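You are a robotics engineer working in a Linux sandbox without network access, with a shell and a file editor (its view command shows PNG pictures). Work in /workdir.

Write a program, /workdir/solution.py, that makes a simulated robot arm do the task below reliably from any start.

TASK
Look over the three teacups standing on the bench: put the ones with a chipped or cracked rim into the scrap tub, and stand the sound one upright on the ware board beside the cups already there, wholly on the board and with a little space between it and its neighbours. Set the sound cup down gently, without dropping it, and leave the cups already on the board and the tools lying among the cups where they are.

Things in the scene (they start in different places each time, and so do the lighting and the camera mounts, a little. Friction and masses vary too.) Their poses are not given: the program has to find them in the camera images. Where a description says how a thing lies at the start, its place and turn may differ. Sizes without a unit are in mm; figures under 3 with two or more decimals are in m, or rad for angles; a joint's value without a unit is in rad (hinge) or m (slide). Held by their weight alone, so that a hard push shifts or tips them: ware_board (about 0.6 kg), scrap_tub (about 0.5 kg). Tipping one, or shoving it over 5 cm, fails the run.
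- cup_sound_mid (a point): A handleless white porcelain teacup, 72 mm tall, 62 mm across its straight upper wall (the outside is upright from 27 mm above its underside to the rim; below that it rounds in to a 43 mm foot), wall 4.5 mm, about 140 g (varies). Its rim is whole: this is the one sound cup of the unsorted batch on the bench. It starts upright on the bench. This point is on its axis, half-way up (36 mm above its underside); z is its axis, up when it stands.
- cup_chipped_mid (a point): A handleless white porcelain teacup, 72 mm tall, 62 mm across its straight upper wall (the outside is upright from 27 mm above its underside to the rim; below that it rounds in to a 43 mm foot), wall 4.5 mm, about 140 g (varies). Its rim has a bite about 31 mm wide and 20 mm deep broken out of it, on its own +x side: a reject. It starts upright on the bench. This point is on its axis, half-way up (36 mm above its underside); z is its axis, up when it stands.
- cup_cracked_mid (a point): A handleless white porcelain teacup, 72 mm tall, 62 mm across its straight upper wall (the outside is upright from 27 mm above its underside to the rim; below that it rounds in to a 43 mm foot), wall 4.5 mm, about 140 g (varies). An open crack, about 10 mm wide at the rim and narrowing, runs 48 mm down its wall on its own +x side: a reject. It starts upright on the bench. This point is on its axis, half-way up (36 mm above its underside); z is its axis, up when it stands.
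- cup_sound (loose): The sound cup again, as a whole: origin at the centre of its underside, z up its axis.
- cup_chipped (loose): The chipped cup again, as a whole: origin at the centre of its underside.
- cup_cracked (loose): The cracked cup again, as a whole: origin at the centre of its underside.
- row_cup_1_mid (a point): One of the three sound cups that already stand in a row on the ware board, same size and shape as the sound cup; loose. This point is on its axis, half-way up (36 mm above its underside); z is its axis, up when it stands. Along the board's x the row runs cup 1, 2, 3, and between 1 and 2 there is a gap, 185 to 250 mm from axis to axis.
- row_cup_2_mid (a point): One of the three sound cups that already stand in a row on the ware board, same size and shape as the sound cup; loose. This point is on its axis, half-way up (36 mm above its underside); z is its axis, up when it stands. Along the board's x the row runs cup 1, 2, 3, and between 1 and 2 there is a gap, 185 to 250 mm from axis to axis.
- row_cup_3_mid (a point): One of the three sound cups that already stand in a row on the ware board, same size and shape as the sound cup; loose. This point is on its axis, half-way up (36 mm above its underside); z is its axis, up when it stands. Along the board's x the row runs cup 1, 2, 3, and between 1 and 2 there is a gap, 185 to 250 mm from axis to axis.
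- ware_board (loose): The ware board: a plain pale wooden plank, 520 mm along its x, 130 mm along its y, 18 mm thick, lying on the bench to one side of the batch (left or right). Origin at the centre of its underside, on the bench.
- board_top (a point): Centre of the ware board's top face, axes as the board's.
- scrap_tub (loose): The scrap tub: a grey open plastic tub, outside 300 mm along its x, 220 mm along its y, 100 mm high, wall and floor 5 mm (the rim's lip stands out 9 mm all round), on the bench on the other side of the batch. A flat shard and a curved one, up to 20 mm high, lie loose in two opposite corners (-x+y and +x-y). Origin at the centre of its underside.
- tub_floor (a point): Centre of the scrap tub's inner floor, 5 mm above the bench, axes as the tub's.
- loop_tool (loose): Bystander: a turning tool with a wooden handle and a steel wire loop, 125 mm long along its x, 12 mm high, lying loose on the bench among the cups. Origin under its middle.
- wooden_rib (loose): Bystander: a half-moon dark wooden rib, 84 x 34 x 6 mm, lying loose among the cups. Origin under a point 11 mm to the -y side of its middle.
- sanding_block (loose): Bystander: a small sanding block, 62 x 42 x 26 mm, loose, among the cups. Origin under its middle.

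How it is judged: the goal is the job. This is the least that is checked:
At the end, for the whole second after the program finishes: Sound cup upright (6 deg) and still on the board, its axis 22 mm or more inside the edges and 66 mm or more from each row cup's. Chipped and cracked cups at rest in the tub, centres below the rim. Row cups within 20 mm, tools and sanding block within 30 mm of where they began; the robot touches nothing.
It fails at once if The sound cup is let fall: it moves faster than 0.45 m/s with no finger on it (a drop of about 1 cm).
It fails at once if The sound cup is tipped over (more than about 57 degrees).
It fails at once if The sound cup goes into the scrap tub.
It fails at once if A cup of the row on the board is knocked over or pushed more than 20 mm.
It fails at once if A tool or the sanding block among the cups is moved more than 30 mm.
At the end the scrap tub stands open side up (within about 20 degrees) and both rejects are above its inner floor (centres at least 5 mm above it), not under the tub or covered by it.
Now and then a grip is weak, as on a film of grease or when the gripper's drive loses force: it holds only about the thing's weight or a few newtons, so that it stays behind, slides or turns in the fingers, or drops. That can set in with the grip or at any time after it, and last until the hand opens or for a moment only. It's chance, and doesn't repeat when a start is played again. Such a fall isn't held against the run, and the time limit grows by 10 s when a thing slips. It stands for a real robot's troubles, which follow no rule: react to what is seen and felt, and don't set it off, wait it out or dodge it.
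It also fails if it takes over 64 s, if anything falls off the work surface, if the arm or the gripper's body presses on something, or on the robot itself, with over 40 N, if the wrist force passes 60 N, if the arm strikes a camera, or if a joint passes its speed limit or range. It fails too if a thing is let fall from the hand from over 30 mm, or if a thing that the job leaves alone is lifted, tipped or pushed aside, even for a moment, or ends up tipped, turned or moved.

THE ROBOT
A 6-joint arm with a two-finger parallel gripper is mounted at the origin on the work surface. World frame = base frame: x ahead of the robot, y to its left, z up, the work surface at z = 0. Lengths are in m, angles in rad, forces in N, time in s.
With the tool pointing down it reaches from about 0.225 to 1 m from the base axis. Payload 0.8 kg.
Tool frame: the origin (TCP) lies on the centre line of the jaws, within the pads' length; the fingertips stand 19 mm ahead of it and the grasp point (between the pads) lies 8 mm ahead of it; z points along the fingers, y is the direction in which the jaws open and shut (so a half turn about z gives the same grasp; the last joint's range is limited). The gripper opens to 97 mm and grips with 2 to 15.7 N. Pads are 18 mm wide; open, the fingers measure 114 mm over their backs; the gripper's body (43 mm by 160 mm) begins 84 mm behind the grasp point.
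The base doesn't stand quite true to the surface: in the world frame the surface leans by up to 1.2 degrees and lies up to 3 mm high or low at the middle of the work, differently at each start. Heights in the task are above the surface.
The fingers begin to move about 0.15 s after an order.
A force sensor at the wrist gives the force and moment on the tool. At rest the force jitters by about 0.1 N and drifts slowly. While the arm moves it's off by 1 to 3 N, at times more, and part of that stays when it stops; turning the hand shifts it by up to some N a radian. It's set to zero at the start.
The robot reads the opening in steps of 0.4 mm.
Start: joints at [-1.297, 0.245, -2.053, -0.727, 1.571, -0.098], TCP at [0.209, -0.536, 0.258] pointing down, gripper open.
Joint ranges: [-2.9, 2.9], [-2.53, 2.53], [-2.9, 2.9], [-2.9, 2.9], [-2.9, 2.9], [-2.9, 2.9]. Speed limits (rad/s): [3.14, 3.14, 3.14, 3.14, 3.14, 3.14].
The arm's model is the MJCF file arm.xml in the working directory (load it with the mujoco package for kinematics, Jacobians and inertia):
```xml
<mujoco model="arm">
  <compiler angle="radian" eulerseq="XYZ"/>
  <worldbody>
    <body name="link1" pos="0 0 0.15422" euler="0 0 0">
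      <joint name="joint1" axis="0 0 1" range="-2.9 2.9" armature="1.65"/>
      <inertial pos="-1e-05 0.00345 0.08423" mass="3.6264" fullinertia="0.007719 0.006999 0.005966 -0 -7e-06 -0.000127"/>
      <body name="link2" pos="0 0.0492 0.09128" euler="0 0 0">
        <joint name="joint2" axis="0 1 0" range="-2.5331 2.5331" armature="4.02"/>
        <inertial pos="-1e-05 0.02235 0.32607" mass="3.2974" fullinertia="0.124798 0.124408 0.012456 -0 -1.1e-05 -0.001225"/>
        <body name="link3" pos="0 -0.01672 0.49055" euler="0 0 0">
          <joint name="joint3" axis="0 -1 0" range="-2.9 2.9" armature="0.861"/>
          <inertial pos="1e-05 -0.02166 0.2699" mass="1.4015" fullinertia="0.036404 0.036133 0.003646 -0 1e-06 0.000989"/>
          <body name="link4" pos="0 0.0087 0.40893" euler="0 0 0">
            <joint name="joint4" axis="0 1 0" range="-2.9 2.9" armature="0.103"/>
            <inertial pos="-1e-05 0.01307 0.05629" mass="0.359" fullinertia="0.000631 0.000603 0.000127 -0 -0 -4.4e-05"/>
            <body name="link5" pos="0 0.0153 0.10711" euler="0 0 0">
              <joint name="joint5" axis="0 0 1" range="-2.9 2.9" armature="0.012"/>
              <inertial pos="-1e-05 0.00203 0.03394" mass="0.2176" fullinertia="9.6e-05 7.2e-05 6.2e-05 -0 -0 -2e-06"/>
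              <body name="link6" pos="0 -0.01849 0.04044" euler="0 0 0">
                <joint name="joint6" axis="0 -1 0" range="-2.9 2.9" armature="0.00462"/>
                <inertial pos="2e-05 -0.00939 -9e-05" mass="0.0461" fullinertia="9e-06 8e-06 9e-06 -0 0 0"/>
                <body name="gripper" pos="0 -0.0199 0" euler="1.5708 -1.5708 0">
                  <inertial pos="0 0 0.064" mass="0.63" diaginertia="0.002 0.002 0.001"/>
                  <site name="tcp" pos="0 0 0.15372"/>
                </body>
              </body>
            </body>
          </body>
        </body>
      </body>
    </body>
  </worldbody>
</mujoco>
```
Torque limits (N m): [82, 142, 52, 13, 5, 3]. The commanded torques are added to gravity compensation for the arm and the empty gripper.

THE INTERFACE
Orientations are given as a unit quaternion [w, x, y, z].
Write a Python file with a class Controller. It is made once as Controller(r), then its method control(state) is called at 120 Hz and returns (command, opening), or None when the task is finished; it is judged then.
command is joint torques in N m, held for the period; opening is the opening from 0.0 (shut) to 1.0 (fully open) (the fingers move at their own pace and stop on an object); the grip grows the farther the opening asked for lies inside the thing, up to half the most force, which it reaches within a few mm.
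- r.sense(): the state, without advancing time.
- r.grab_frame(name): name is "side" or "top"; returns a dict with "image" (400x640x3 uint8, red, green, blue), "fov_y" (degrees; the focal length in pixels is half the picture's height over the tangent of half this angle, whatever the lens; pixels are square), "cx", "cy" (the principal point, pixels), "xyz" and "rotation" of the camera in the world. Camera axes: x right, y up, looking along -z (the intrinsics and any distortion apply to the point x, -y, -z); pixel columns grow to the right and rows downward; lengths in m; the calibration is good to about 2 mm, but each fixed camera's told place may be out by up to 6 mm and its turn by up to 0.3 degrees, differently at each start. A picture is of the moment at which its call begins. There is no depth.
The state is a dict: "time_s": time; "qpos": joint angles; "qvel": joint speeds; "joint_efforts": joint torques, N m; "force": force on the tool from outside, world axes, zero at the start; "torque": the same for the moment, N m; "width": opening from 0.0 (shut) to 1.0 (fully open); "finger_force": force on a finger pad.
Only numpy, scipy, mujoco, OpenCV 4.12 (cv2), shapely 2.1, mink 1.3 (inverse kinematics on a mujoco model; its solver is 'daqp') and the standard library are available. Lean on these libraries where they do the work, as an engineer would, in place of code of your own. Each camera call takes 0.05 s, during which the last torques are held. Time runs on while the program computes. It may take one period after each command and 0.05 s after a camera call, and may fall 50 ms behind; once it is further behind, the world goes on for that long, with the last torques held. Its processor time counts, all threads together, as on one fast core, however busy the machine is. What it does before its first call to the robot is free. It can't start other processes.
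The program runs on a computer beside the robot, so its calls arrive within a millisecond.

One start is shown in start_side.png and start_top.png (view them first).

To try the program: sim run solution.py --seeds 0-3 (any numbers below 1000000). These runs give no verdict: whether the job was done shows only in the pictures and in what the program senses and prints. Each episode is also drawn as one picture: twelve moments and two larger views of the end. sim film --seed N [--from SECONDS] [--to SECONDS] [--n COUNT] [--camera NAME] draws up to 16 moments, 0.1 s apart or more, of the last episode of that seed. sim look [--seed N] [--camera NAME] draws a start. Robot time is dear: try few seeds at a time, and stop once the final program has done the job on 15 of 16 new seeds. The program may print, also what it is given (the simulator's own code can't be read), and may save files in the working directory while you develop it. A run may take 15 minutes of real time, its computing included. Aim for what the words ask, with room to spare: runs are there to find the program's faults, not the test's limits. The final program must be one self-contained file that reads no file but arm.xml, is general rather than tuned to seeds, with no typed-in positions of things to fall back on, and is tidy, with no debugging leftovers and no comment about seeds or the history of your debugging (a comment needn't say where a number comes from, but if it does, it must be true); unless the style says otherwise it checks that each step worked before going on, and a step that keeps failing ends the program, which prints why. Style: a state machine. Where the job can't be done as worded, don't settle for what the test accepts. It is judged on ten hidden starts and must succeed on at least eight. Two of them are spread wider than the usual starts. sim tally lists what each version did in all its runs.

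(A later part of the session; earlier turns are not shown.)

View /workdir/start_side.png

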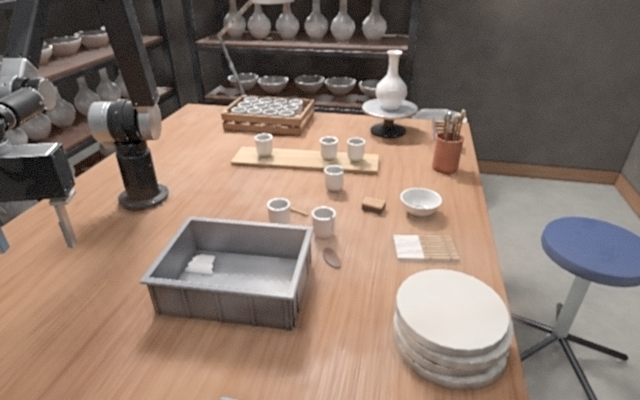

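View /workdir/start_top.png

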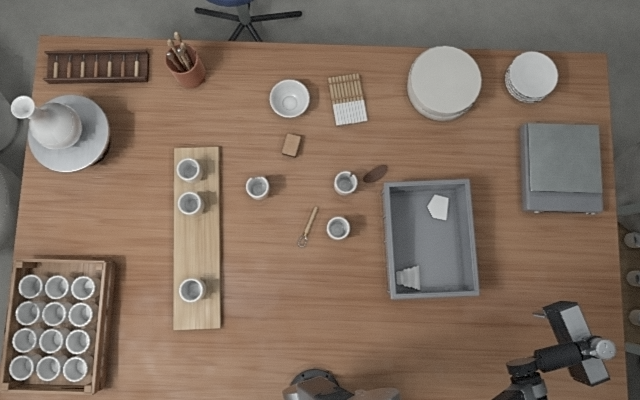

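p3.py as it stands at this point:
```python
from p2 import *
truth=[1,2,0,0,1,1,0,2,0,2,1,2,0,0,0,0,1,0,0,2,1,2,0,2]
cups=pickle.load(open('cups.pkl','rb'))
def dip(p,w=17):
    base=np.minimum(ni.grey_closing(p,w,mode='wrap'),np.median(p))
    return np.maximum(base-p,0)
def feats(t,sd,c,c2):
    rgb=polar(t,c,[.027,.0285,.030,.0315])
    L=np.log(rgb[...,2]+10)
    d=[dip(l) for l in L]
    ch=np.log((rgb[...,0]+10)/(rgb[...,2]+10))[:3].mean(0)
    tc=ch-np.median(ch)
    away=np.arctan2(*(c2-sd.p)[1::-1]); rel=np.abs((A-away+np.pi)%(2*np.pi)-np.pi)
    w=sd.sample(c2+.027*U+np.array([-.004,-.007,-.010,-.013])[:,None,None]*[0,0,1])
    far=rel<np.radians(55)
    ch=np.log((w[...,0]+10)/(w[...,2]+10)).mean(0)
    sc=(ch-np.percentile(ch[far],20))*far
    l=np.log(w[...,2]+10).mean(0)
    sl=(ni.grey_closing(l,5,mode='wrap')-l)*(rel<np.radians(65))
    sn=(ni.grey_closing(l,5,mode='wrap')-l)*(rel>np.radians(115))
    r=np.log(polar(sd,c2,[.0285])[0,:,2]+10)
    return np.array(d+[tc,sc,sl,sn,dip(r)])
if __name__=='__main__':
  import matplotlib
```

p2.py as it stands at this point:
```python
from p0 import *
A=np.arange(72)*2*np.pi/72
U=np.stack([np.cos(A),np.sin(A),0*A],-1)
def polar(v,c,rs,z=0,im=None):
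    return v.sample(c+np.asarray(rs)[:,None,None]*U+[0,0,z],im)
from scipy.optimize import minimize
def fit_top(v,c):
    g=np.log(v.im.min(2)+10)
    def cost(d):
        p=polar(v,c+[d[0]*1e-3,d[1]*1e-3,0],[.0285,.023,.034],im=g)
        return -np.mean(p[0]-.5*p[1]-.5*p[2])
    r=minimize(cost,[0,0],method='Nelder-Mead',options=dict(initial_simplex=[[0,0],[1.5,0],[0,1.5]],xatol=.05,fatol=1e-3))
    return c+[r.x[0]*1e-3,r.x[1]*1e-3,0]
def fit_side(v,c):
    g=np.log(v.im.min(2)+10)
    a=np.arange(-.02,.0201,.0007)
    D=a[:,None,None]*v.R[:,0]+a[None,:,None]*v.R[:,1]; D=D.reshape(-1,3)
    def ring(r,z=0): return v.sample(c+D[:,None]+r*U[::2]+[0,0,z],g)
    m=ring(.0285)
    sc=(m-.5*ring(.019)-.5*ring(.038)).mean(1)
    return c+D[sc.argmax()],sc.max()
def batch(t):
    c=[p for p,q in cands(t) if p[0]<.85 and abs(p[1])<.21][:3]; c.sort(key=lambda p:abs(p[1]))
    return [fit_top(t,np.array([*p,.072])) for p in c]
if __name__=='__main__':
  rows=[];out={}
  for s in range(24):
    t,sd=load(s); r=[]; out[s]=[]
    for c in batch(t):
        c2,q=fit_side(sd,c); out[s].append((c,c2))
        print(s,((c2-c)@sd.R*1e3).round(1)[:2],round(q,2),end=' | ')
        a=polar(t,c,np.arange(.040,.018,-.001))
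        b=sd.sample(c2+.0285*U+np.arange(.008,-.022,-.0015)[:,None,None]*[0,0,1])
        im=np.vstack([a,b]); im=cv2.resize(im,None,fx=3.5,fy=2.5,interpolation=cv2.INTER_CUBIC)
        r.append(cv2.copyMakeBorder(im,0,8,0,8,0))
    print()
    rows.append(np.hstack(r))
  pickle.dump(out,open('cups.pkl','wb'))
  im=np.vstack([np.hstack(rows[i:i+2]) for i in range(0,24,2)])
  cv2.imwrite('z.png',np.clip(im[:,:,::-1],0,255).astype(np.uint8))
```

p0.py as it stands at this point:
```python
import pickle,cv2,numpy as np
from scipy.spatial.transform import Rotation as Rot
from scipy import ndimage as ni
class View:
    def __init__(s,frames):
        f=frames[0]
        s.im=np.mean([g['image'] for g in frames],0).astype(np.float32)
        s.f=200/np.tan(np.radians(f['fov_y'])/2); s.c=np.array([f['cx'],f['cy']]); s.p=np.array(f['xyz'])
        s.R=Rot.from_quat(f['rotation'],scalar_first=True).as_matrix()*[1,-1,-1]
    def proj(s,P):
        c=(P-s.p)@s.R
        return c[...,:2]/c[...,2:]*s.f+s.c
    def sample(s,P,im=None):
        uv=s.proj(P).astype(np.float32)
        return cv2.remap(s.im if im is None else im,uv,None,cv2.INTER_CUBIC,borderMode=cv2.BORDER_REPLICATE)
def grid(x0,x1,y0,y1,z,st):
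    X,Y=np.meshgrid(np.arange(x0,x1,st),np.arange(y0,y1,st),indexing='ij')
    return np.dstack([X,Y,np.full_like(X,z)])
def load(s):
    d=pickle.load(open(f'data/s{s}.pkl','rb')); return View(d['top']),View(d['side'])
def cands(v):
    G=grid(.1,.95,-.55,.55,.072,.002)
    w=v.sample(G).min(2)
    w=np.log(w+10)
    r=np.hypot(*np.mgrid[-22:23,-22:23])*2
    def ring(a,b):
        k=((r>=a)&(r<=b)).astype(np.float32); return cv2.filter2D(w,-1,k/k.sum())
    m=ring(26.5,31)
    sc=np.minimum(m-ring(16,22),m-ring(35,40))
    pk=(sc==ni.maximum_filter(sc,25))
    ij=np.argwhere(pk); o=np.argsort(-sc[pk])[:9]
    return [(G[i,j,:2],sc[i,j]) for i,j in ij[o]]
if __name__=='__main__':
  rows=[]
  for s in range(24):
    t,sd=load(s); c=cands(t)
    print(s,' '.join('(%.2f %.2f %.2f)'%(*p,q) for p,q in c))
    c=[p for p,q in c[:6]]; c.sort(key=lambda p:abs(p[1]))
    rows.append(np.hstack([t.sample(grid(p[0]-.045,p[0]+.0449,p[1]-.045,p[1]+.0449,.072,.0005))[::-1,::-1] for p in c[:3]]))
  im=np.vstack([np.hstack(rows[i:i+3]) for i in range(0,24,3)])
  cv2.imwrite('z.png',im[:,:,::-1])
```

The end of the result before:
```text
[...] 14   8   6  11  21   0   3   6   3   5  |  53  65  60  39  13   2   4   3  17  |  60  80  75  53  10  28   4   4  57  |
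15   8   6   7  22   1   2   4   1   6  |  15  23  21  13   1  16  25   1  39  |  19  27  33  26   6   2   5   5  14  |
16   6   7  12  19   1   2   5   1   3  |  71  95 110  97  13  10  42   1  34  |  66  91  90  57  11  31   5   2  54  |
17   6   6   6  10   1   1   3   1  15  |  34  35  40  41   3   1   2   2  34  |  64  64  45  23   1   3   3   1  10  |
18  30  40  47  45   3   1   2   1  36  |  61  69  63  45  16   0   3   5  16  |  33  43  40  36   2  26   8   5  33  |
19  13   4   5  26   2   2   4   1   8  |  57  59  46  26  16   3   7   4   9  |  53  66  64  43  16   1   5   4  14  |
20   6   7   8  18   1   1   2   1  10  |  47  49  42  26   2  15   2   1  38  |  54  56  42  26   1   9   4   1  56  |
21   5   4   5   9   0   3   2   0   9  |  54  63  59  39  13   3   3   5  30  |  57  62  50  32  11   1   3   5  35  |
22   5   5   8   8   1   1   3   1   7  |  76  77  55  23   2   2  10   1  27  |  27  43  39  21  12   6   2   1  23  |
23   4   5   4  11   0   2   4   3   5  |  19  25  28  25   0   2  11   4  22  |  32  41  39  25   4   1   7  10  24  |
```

```bash
cd /workdir; cat > p5.py <<'E'
from p3 import *
rows=[]
for s in (4,6,18,2,8,11):
    t,sd=load(s); o=[truth[s]]+[i for i in range(3) if i!=truth[s]]
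    r=[]
    for i in o:
        c,c2=cups[s][i]
        im=t.sample(grid(c[0]-.045,c[0]+.0449,c[1]-.045,c[1]+.0449,.072,.0004))[::-1,::-1]
        pl=np.full((225,300,3),255,np.float32)
        for rr,col in((.027,(255,0,0)),(.0285,(0,150,0)),(.030,(0,0,255))):
            p=polar(t,c,[rr])[0,:,2]
            cv2.polylines(pl,[np.int32(np.c_[np.arange(72)*4,280-p*1.1])],False,col)
        r+= [im[:225,:225],pl]
    rows.append(np.hstack(r))
cv2.imwrite('z.png',np.clip(np.vstack(rows)[:,:,::-1],0,255).astype(np.uint8))
E
python p5.py
```

View /workdir/z.png

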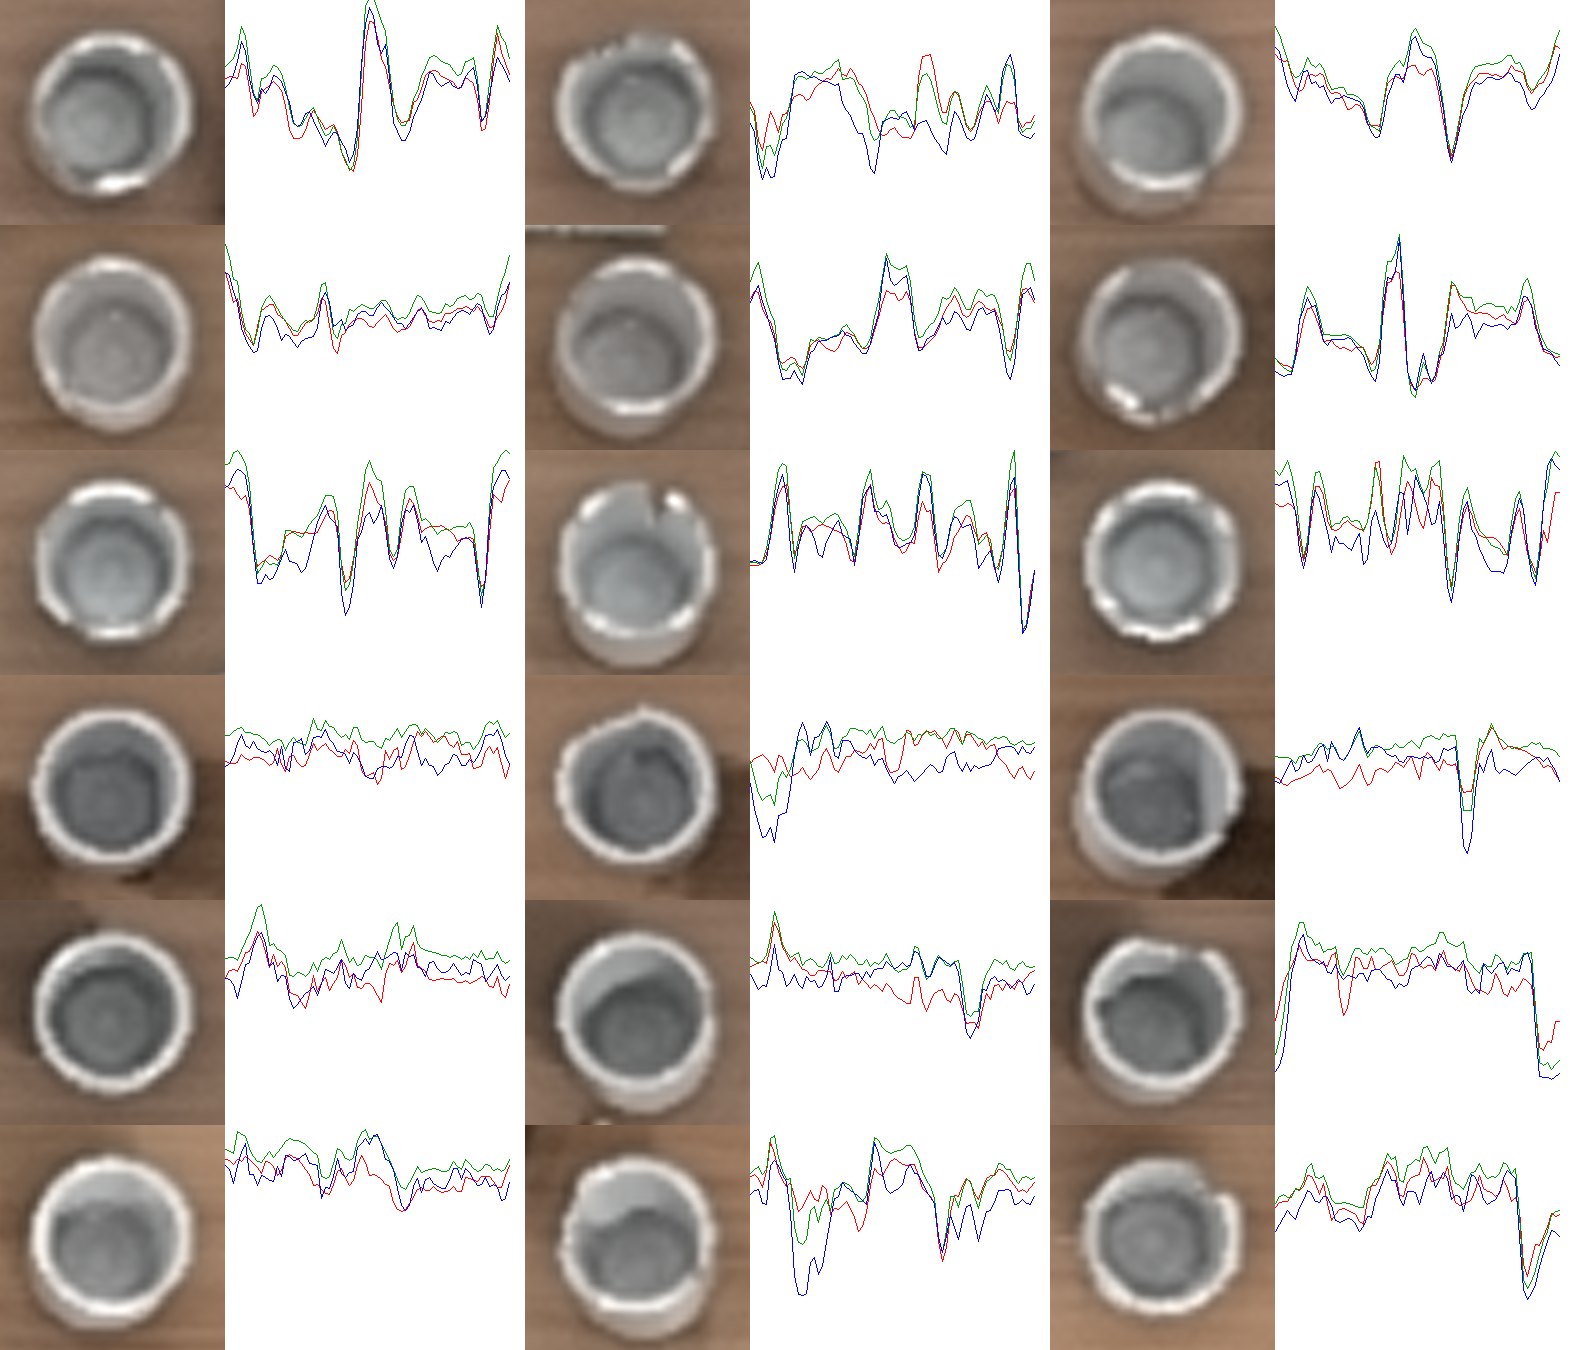

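```bash
cd /workdir; cat > part_vision.py <<'E'
"""Sort three teacups: the chipped and the cracked one into the scrap tub, the sound one onto the ware board.

The Controller is a state machine.  One round per cup:

    SURVEY -> CHOOSE -> APPROACH -> GRASP -> LIFT -> [INSPECT] -> CARRY -> SET_DOWN -> RELEASE -> RETREAT

Each SURVEY checks the outcome of the round before it.  A cup that slips from the fingers leads to
RECOVER, and is then looked for and picked up again.  Units are m, rad, N and s.
"""
from dataclasses import dataclass
from enum import Enum, auto

import cv2
import mink
import mujoco
import numpy as np
import shapely
from scipy import ndimage, optimize
from scipy.spatial.transform import Rotation

# The things on the bench.
CUP_RADIUS, CUP_HEIGHT, RIM_RADIUS = 0.031, 0.072, 0.0285
CUP_PROFILE = ((0.0, 0.0215), (0.012, 0.028), (0.027, 0.031), (0.072, 0.031))  # (height, radius)
BOARD_SIZE, BOARD_TOP = (0.520, 0.130), 0.018
TUB_SIZE, TUB_RIM, TUB_FLOOR = (0.318, 0.238), 0.100, 0.005  # size over the lip
SEARCH_X, SEARCH_Y = (0.08, 1.0), (-0.62, 0.62)  # the part of the bench that is searched

#CONST

AROUND = np.linspace(0, 2 * np.pi, 72, endpoint=False)
CIRCLE = np.stack([np.cos(AROUND), np.sin(AROUND), np.zeros_like(AROUND)], axis=-1)
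UP = np.array([0.0, 0.0, 1.0])


class Failure(Exception):
    """The job cannot go on; the message says why."""


def heading(angle):
    return np.array([np.cos(angle), np.sin(angle)])


def bearing(vector):
    return np.arctan2(vector[1], vector[0])


def wrap(angle, period=2 * np.pi):
    return (angle + period / 2) % period - period / 2


def at_height(xy, z):
    xy = np.asarray(xy, float)
    return np.concatenate([xy, np.full(xy.shape[:-1] + (1,), z)], axis=-1)


def grid(x_range, y_range, step):
    return np.stack(np.meshgrid(np.arange(*x_range, step), np.arange(*y_range, step), indexing="ij"), axis=-1)


@dataclass
class Rect:
    """A rectangle on the bench."""
    centre: np.ndarray
    angle: float
    size: tuple

    def to_world(self, local):
        return self.centre + np.asarray(local) @ [heading(self.angle), heading(self.angle + np.pi / 2)]

    def to_local(self, xy):
        return (xy - self.centre) @ np.transpose([heading(self.angle), heading(self.angle + np.pi / 2)])

    def inset(self, xy):
        """How far a point lies inside the nearest edge; negative outside."""
        return np.min(np.divide(self.size, 2) - np.abs(self.to_local(xy)), axis=-1)

    @property
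    def outline(self):
        return shapely.Polygon(self.to_world(np.multiply([(1, 1), (-1, 1), (-1, -1), (1, -1)], self.size) / 2))


# ---------------------------------------------------------------- vision

class View:
    """The mean of some frames of one camera, as log-colour layers that are sampled at world points."""

    def __init__(self, frames):
        first = frames[0]
        image = np.mean([f["image"] for f in frames], axis=0, dtype=np.float32)
        red, green, blue = cv2.split(np.log(image + 10))
        self.light = blue                     # porcelain against wood
        self.warmth = red - blue              # wood against anything white or grey
        self.yellow = 2 * green - red - blue  # the pale board against the bench
        self.focal = image.shape[0] / 2 / np.tan(np.radians(first["fov_y"]) / 2)
        self.principal = np.array([first["cx"], first["cy"]])
        self.eye = np.array(first["xyz"])
        self.axes = Rotation.from_quat(np.roll(first["rotation"], -1)).as_matrix() * [1, -1, -1]

    def project(self, points):
        local = (points - self.eye) @ self.axes
        return local[..., :2] / local[..., 2:] * self.focal + self.principal

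    def sample(self, layer, points):
        pixels = self.project(points).astype(np.float32)
        table = pixels.reshape(-1, pixels.shape[-2], 2)
        values = cv2.remap(layer, table, None, cv2.INTER_CUBIC, borderMode=cv2.BORDER_REPLICATE)
        return values.reshape(pixels.shape[:-1])

    def along_ray(self, point, z):
        """The xy at which the line of sight through a point has the height z."""
        ray = point - self.eye
        return (self.eye + ray * (z - self.eye[2]) / ray[..., 2:])[..., :2]

    def neutral(self):
        """A layer that is 1 on white or grey things and 0 on wood."""
        bench = np.median(self.sample(self.warmth, at_height(grid(SEARCH_X, SEARCH_Y, 0.02), 0)))
        return np.clip((0.65 * bench - self.warmth) / (0.3 * bench), 0, 1).astype(np.float32)

    def pale_wood(self):
        """A layer that is 1 on the board's wood and 0 on the bench and on white or grey things."""
        bench = np.median(self.sample(self.yellow, at_height(grid(SEARCH_X, SEARCH_Y, 0.02), 0)))
        return (np.clip((self.yellow - bench - 0.04) / 0.08, 0, 1) * (1 - self.neutral())).astype(np.float32)


def refine(score, start, steps):
    """The nearest maximum of a score."""
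    simplex = np.vstack([np.zeros(len(steps)), np.eye(len(steps))])
    found = optimize.minimize(lambda d: -score(start + d * steps), simplex[0], method="Nelder-Mead",
                              options={"initial_simplex": simplex, "xatol": 0.05, "fatol": 1e-3, "maxfev": 80})
    return start + found.x * steps


def find_rect(view, layer, size, z):
    """The rectangle of a known size that the layer fills best, and its contrast with its surround (up to 1)."""
    step, band = 0.008, 3
    cells = grid((-0.8, 0.8), (-0.8, 0.8), step)
    middle = np.array([np.mean(SEARCH_X), np.mean(SEARCH_Y)])
    plan = view.sample(layer, at_height(middle + cells, z))
    inner = np.round(np.divide(size, step)[::-1]).astype(int)
    outer = inner + 2 * band
    pivot = np.array(plan.shape[::-1]) / 2
    best = (-np.inf, None, None)
    for degrees in range(-90, 90, 3):
        turned = cv2.warpAffine(plan, cv2.getRotationMatrix2D(pivot, -degrees, 1), plan.shape[::-1])
        inside, total = (cv2.boxFilter(turned, -1, k, normalize=False) for k in (inner, outer))
        contrast = inside / inner.prod() - (total - inside) / (outer.prod() - inner.prod())
        index = np.unravel_index(contrast.argmax(), contrast.shape)
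        if contrast[index] > best[0]:
            best = (contrast[index], np.radians(degrees), cells[index])
    contrast, angle, cell = best

    def border(grow):
        ring = Rect(np.zeros(2), 0.0, np.add(size, 2 * grow)).outline.exterior
        return shapely.get_coordinates(shapely.line_interpolate_point(ring, np.arange(0, 1, 0.005), normalized=True))

    borders = np.array([border(grow) for grow in (-0.008, -0.003, 0.003, 0.008)])

    def edge_contrast(pose):
        means = view.sample(layer, at_height(Rect(pose[:2], pose[2], size).to_world(borders), z)).mean(axis=1)
        return means @ [1, 1, -1, -1]

    start = np.append(Rect(middle, angle, size).to_world(cell), angle)
    pose = refine(edge_contrast, start, np.array([0.004, 0.004, 0.02]))
    return Rect(pose[:2], pose[2], size), contrast


def rim_contrast(view, centres, inner=0.022, outer=0.035):
    """How much brighter a cup's rim circle about each centre is than the circles inside and outside it."""
    centres = np.asarray(centres)[..., None, :]
    rim, inside, outside = (view.sample(view.light, centres + radius * CIRCLE[::2]).mean(axis=-1)
                            for radius in (RIM_RADIUS, inner, outer))
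    return rim - (inside + outside) / 2


def find_rims(top):
    """The rims of upright cups, best first, as points at the height of a rim on the bench."""
    step = 0.0025
    cells = at_height(grid(SEARCH_X, SEARCH_Y, step), CUP_HEIGHT)
    light, neutral = top.sample(top.light, cells), top.sample(top.neutral(), cells)
    radius = np.hypot(*np.mgrid[-19:20, -19:20]) * step

    def ring_mean(plan, low, high):
        kernel = ((radius >= low) & (radius <= high)).astype(np.float32)
        return cv2.filter2D(plan, -1, kernel / kernel.sum())

    score = ring_mean(light, 0.0265, 0.031) - np.maximum(ring_mean(light, 0.016, 0.022), ring_mean(light, 0.035, 0.040))
    score[ring_mean(neutral, 0, 0.027) < 0.85] = 0
    peaks = (score > RIM_CONTRAST) & (score == ndimage.maximum_filter(score, 21))
    return [at_height(refine(lambda xy: rim_contrast(top, at_height(xy, CUP_HEIGHT)), cell[:2], np.full(2, 0.0015)),
                      CUP_HEIGHT) for cell in cells[peaks][np.argsort(-score[peaks])]]


def rim_from_side(side, expected):
    """The rim's centre as the side camera sees it, which is not quite where the top camera puts it."""
    shifts = grid((-0.018, 0.0181), (-0.018, 0.0181), 0.001).reshape(-1, 2)
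    centres = expected + shifts @ side.axes[:, :2].T
    return centres[rim_contrast(side, centres, 0.019, 0.038).argmax()]


def far_wall_gaps(side, rim):
    """For each direction round a cup: how much wood shows through its far wall, seen across the open top."""
    far = np.abs(wrap(AROUND - bearing(rim - side.eye))) < np.radians(50)
    wall = rim + 0.027 * CIRCLE[far] - np.array([0.004, 0.007, 0.010, 0.013])[:, None, None] * UP
    warmth = side.sample(side.warmth, wall).mean(axis=0)
    gaps = np.zeros(len(AROUND))
    gaps[far] = np.maximum(warmth - np.percentile(warmth, 25), 0)
    return gaps


def rim_flaws(top, side, rim, tub):
    """For each direction round a standing cup: the evidence of a break in its rim."""
    circles = rim + np.array([0.027, RIM_RADIUS, 0.030])[:, None, None] * CIRCLE
    light = top.sample(top.light, circles)
    level = np.minimum(ndimage.grey_closing(light, (1, 17), mode="wrap"), np.median(light, axis=1, keepdims=True))
    warmth = top.sample(top.warmth, circles).mean(axis=0)
    flaws = np.maximum(level - light, 0).mean(axis=0) + 2 * np.maximum(warmth - np.median(warmth), 0)
    sight = shapely.LineString([rim[:2], side.along_ray(rim, TUB_RIM + 0.005)])
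    if not sight.intersects(tub.outline):
        flaws += 2 * far_wall_gaps(side, rim_from_side(side, rim))
    return flaws
E
cat > t1.py <<'E'
import pickle,time,sys
exec(open('part_vision.py').read()); RIM_CONTRAST=.08
truth=[1,2,0,0,1,1,0,2,0,2,1,2,0,0,0,0,1,0,0,2,1,2,0,2]
ims=[]
for s in range(24):
    d=pickle.load(open(f'data/s{s}.pkl','rb')); t0=time.process_time()
    top,side=View(d['top'][:2]),View(d['side'][:2])
    tub,q1=find_rect(top,top.neutral(),TUB_SIZE,TUB_RIM); board,q2=find_rect(top,top.pale_wood(),BOARD_SIZE,BOARD_TOP)
    rims=find_rims(top)
    row=[top.along_ray(r,.09) for r in rims if board.inset(top.along_ray(r,.09))>0]
    b=[r for r in rims if board.inset(top.along_ray(r,.09))<=0 and abs(r[1])<.3]; b.sort(key=lambda p:abs(p[1]))
    fl=[rim_flaws(top,side,r,tub).max() for r in b]
    print(s,'%.2f %.2f'%(q1,q2),len(rims),len(row),len(b),np.round(sorted(fl),2),np.argmin(fl)==truth[s],'%.2fs'%(time.process_time()-t0),(np.array([board.to_local(r) for r in row])*1e3).round().astype(int).tolist(), round(min(tub.outline.distance(shapely.Point(r[:2])) for r in b),3))
    im=d['top'][0]['image'][:,:,::-1].copy()
    for R,z in((tub,.1),(board,.018)): cv2.polylines(im,[np.int32(top.project(at_height(np.array(R.outline.exterior.coords),z))*16)],True,(0,255,0),1,cv2.LINE_AA,4)
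    for r in rims: cv2.circle(im,tuple(np.int32(top.project(r)*16)),32,(0,0,255),-1,8,4)
    ims.append(im[70:350,120:520])
cv2.imwrite('z.png',np.vstack([np.hstack(ims[i:i+4]) for i in range(0,24,4)]))
E
python t1.py
```

View /workdir/z.png

```text
0 0.91 0.25 11 0 4 [0.09 0.47 0.81 0.82] True 0.40s [] 0.0
1 0.89 0.66 10 3 3 [0.08 0.41 0.51] True 0.34s [[-144, -5], [71, 1], [191, 3]] 0.144
2 0.93 0.18 16 3 8 [0.14 0.2  0.27 0.35 0.36 0.45 0.93 1.06] True 0.39s [[76, 16], [-135, 4], [197, 6]] 0.0
3 0.90 0.28 12 3 5 [0.08 0.19 0.44 0.45 0.67] True 0.37s [[-131, 8], [192, 2], [92, -2]] 0.0
4 0.93 0.29 12 3 6 [0.32 0.44 0.47 0.53 0.54 0.91] False 0.37s [[-120, -6], [91, 6], [189, 3]] 0.0
5 0.90 0.34 11 3 5 [0.13 0.46 0.48 0.5  0.6 ] True 0.37s [[-141, 6], [70, 10], [193, -5]] 0.0
6 0.85 0.01 12 1 6 [0.2  0.2  0.21 0.34 0.4  0.55] False 0.36s [[-53, 43]] 0.0
7 0.90 0.44 12 3 5 [0.1  0.51 0.59 0.68 0.8 ] True 0.35s [[70, 0], [-126, 0], [189, -3]] 0.0
8 0.90 0.21 12 3 6 [0.11 0.2  0.21 0.39 0.74 0.92] True 0.36s [[175, -5], [-140, -1], [65, -6]] 0.0
9 0.93 0.05 11 3 5 [0.12 0.31 0.45 0.49 0.62] True 0.36s [[-128, -12], [89, 5], [202, -1]] 0.0
10 0.93 0.43 11 3 5 [0.09 0.21 0.48 0.64 0.98] True 0.37s [[183, -4], [87, -3], [-130, -7]] 0.0
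11 0.88 0.02 11 3 3 [0.21 0.77 0.82] True 0.24s [[-148, -2], [180, -16], [60, -8]] 0.157
12 0.91 0.24 12 3 5 [0.07 0.21 0.31 0.6  0.61] True 0.22s [[-128, -11], [84, 5], [194, -2]] 0.0
13 0.75 0.42 9 3 3 [0.1  0.48 0.49] True 0.21s [[-156, 9], [84, 14], [199, -9]] 0.118
14 0.89 0.36 15 3 7 [0.08 0.24 0.3  0.31 0.85 0.92 1.24] True 0.24s [[92, -2], [-130, 8], [181, -12]] 0.0
15 0.92 0.42 14 3 6 [0.1  0.25 0.25 0.34 0.55 0.79] True 0.23s [[-147, 2], [92, 0], [199, -3]] 0.0
16 0.94 0.51 12 3 8 [0.06 0.16 0.28 0.3  0.47 0.73 1.28 1.36] False 0.21s [[75, -3], [-152, -7], [188, 2]] 0.0
17 0.92 0.18 10 3 5 [0.1  0.23 0.41 0.59 1.  ] True 0.21s [[193, -1], [73, 3], [-139, -9]] 0.0
18 0.91 0.58 14 3 5 [0.26 0.44 0.48 0.61 0.93] False 0.22s [[173, -7], [76, 4], [-136, 0]] 0.0
19 0.88 0.23 13 3 4 [0.12 0.27 0.8  0.93] False 0.36s [[183, -7], [-146, -1], [63, 1]] 0.122
20 0.99 0.60 13 3 5 [0.12 0.61 0.8  0.92 1.48] True 0.34s [[78, 0], [189, -3], [-163, -4]] 0.0
21 0.91 0.20 13 3 6 [0.08 0.34 0.48 0.7  0.8  0.87] True 0.37s [[84, 1], [-151, 11], [190, 11]] 0.0
22 0.93 0.63 14 3 4 [0.07 0.18 0.6  0.72] True 0.34s [[73, -11], [-153, -3], [188, 8]] 0.138
23 0.87 0.59 15 3 8 [0.07 0.22 0.24 0.29 0.34 0.41 0.47 0.92] False 0.35s [[85, 4], [178, 11], [-129, 7]] 0.0
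```

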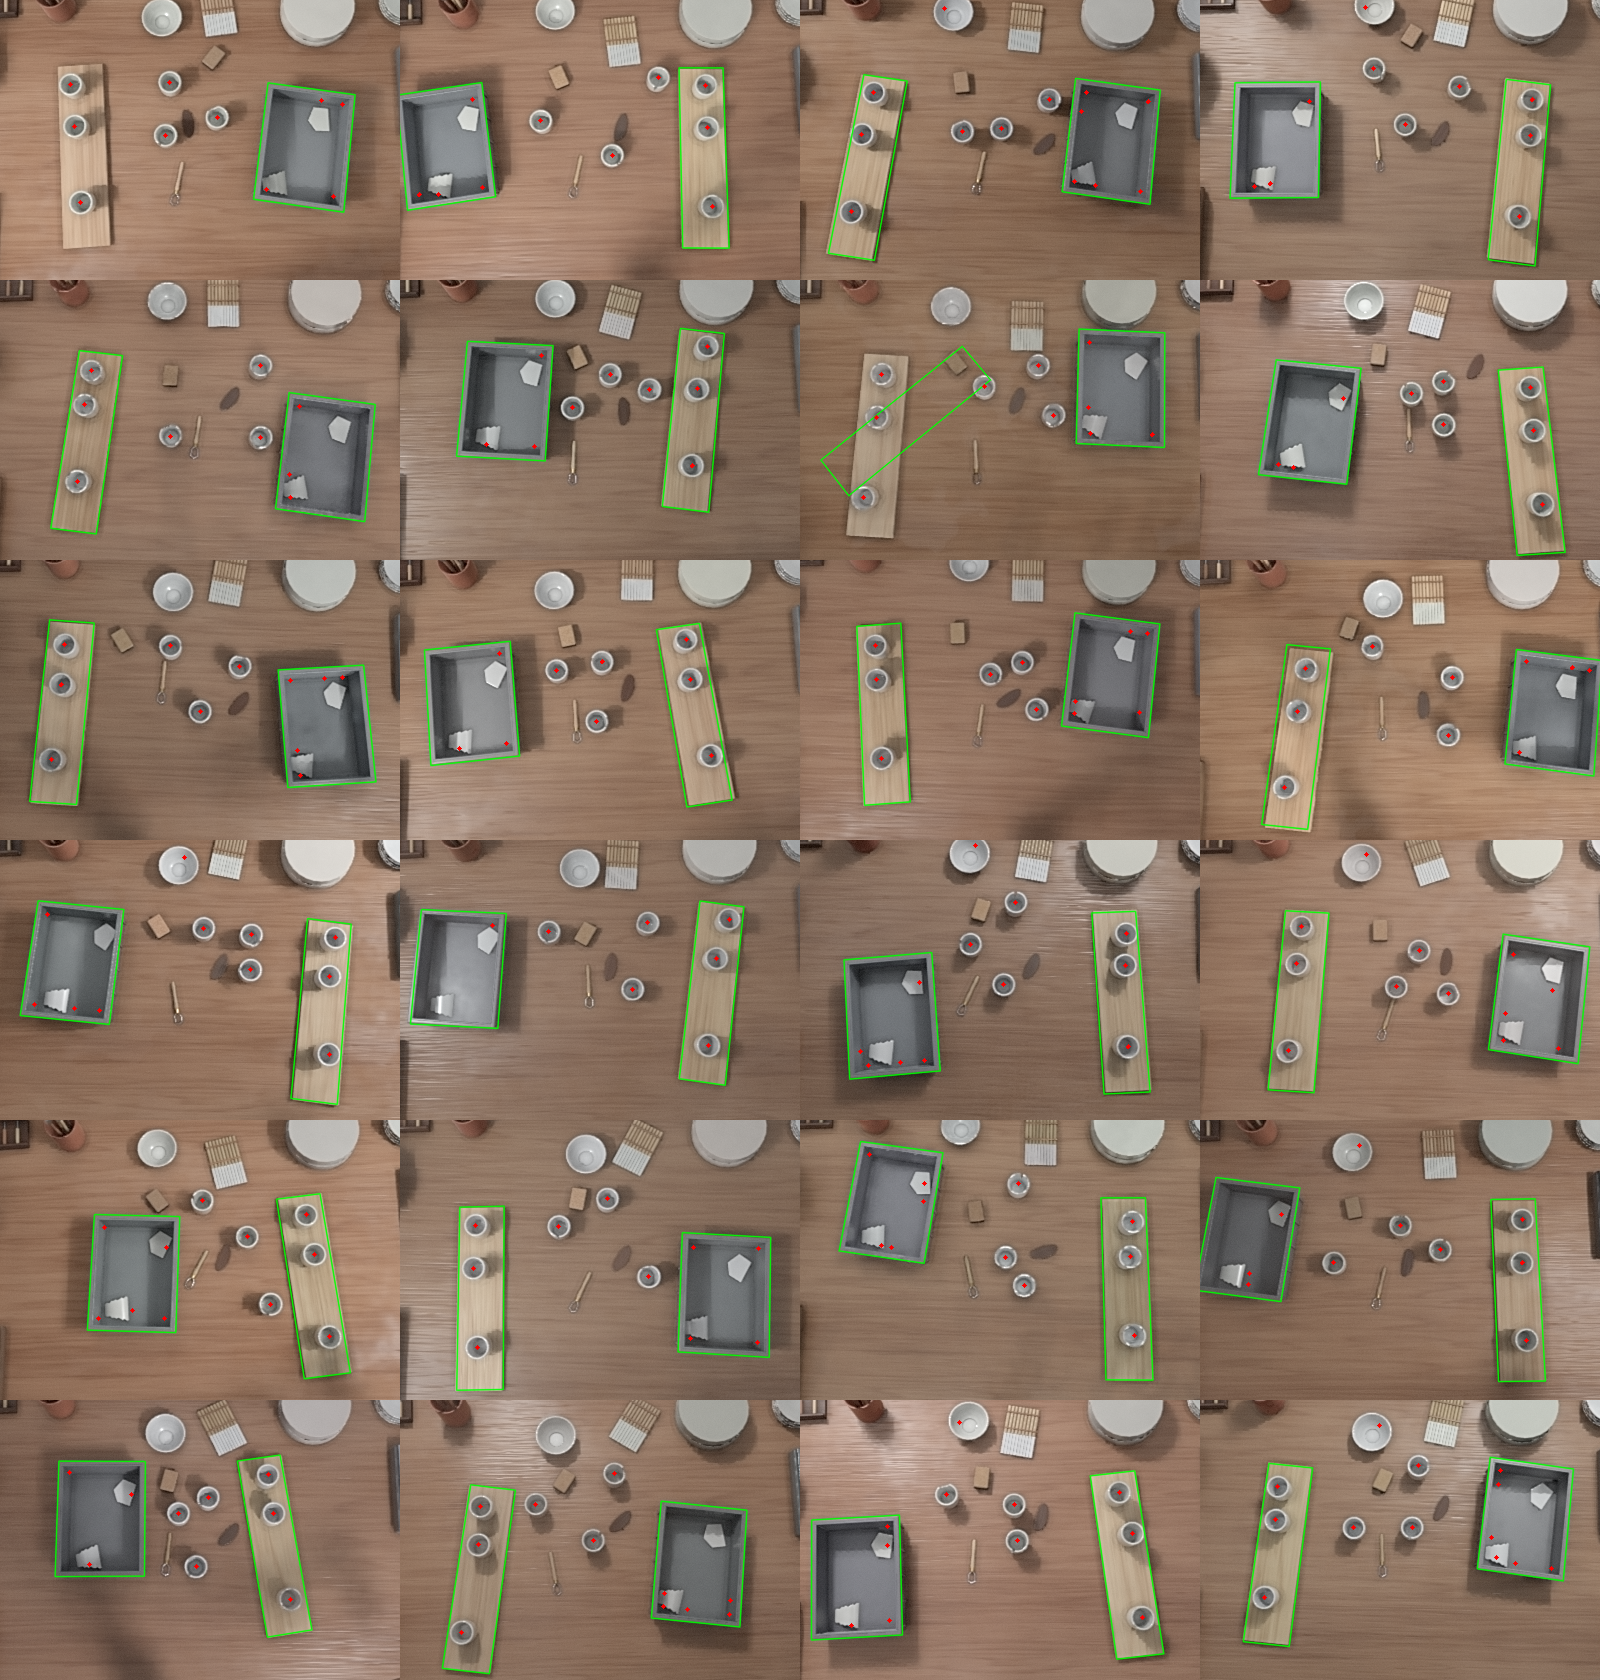

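```bash
cd /workdir; python - <<'E'
s=open('part_vision.py').read()
s=s.replace("""        self.yellow = 2 * green - red - blue  # the pale board against the bench
""","""        self.pallor = 2 * green - red         # the pale board against the bench
""")
s=s.replace("""self.sample(self.yellow,""","self.sample(self.pallor,").replace("np.clip((self.yellow - bench - 0.04) / 0.08, 0, 1)","np.clip((self.pallor - bench) / 0.5, 0, 1)")
s=s.replace("    score[ring_mean(neutral, 0, 0.027) < 0.85] = 0\n","    score[(ring_mean(neutral, 0, 0.027) < 0.85) | (ring_mean(neutral, 0.040, 0.047) > 0.6)] = 0\n")
s=s.replace("    return [at_height(refine","    global DBG; DBG=[(round(float(a),2),round(float(b),2)) for a,b in sorted(zip(score[peaks],ring_mean(neutral, 0.040, 0.047)[peaks]))[::-1]] #DBG\n    return [at_height(refine")
open('part_vision.py','w').write(s)
s=open('t1.py').read()
s=s.replace("and abs(r[1])<.3]","and tub.inset(r[:2])<0]").replace("(np.array([board.to_local(r) for r in row])*1e3).round().astype(int).tolist()","DBG[4:]")
open('t1.py','w').write(s)
E
python t1.py
```

View /workdir/z.png

```text
0 0.91 0.39 10 3 4 [0.09 0.47 0.81 1.15] True 0.42s [(0.36, 0.01), (0.35, 0.01), (0.13, 0.52), (0.1, 0.52), (0.1, 0.58), (0.09, 0.49)] 0.125
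1 0.89 0.50 8 3 3 [0.08 0.41 0.51] True 0.34s [(0.3, 0.07), (0.29, 0.03), (0.11, 0.55), (0.1, 0.5)] 0.144
2 0.93 0.45 12 3 5 [0.14 0.35 0.45 1.31 1.7 ] True 0.24s [(0.39, 0.0), (0.32, 0.05), (0.18, 0.55), (0.15, 0.47), (0.09, 0.56), (0.09, 0.51), (0.09, 0.54), (0.08, 0.59)] 0.063
3 0.90 0.38 8 3 5 [0.08 0.19 0.44 0.67 0.74] True 0.23s [(0.38, 0.0), (0.37, -0.0), (0.13, 0.32), (0.1, 0.59)] 0.154
4 0.93 0.26 9 3 4 [0.47 0.53 0.54 1.47] False 0.22s [(0.23, 0.0), (0.23, 0.0), (0.11, 0.56), (0.11, 0.44), (0.1, 0.59)] 0.059
5 0.90 0.42 10 3 5 [0.13 0.46 0.6  0.91 1.19] True 0.25s [(0.39, 0.11), (0.35, -0.0), (0.21, 0.56), (0.18, 0.56), (0.16, 0.56), (0.1, 0.37)] 0.062
6 0.85 0.47 8 3 3 [0.2  0.4  0.55] True 0.22s [(0.23, 0.09), (0.23, -0.0), (0.13, 0.55), (0.1, 0.51)] 0.059
7 0.90 0.37 8 3 4 [0.1  0.68 0.8  1.88] True 0.23s [(0.47, -0.0), (0.42, -0.0), (0.13, 0.59), (0.08, 0.57)] 0.145
8 0.90 0.45 7 3 3 [0.11 0.39 0.74] True 0.22s [(0.33, 0.0), (0.33, 0.01), (0.16, 0.59)] 0.103
9 0.93 0.39 10 3 5 [0.12 0.31 0.62 1.23 1.25] True 0.24s [(0.42, 0.03), (0.4, -0.0), (0.15, 0.39), (0.14, 0.58), (0.12, 0.59), (0.1, 0.58)] 0.119
10 0.93 0.41 8 3 3 [0.09 0.48 0.64] True 0.22s [(0.41, -0.0), (0.4, -0.0), (0.09, 0.58), (0.09, 0.53)] 0.071
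11 0.88 0.41 8 3 3 [0.21 0.77 0.82] True 0.22s [(0.31, -0.0), (0.3, -0.0), (0.11, 0.59), (0.11, 0.58)] 0.157
12 0.91 0.37 11 2 6 [0.07 0.08 0.32 0.6  0.61 1.92] True 0.26s [(0.38, 0.21), (0.33, 0.31), (0.12, 0.54), (0.12, 0.6), (0.09, 0.5), (0.09, 0.56), (0.08, 0.6)] 0.226
13 0.75 0.44 8 3 4 [0.1  0.48 0.49 1.07] True 0.23s [(0.37, 0.07), (0.29, -0.0), (0.14, 0.45), (0.09, 0.57)] 0.118
14 0.89 0.35 11 3 6 [0.08 0.26 0.77 0.79 0.85 1.24] True 0.26s [(0.48, -0.0), (0.4, 0.05), (0.2, 0.56), (0.13, 0.55), (0.12, 0.31), (0.11, 0.6), (0.08, 0.59)] 0.108
15 0.92 0.37 7 3 4 [0.1  0.28 0.34 0.55] True 0.23s [(0.4, 0.0), (0.38, 0.01), (0.09, 0.6)] 0.125
16 0.94 0.38 10 3 4 [0.06 1.28 1.36 1.52] True 0.23s [(0.43, 0.07), (0.43, 0.05), (0.16, 0.43), (0.12, 0.58), (0.11, 0.57), (0.09, 0.51)] 0.082
17 0.92 0.40 10 3 3 [0.1  0.41 0.59] True 0.22s [(0.33, 0.0), (0.3, 0.07), (0.1, 0.53), (0.09, 0.6), (0.09, 0.51), (0.09, 0.53)] 0.083
18 0.91 0.34 9 3 5 [0.44 0.48 0.93 1.13 1.56] True 0.24s [(0.2, 0.02), (0.17, -0.0), (0.13, 0.38), (0.1, 0.48), (0.08, 0.5)] 0.218
19 0.88 0.26 9 3 6 [0.12 0.27 0.8  0.93 1.51 2.09] False 0.25s [(0.42, 0.01), (0.4, -0.0), (0.16, 0.52), (0.1, 0.51), (0.08, 0.59)] 0.122
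20 0.99 0.40 11 3 7 [0.09 0.12 0.61 0.8  1.91 2.01 2.1 ] False 0.27s [(0.43, 0.04), (0.25, -0.0), (0.17, 0.36), (0.14, 0.56), (0.13, 0.55), (0.11, 0.55), (0.1, 0.59)] 0.092
21 0.91 0.26 9 3 4 [0.08 0.8  0.87 1.22] True 0.24s [(0.43, -0.0), (0.34, 0.01), (0.19, 0.51), (0.16, 0.59), (0.14, 0.44)] 0.152
22 0.93 0.49 9 3 5 [0.07 0.6  0.72 1.11 1.33] True 0.24s [(0.37, 0.01), (0.3, 0.03), (0.21, 0.44), (0.16, 0.47), (0.15, 0.54)] 0.138
23 0.87 0.44 8 3 3 [0.07 0.24 0.47] True 0.23s [(0.44, 0.04), (0.42, -0.0), (0.12, 0.55), (0.08, 0.59)] 0.191
```

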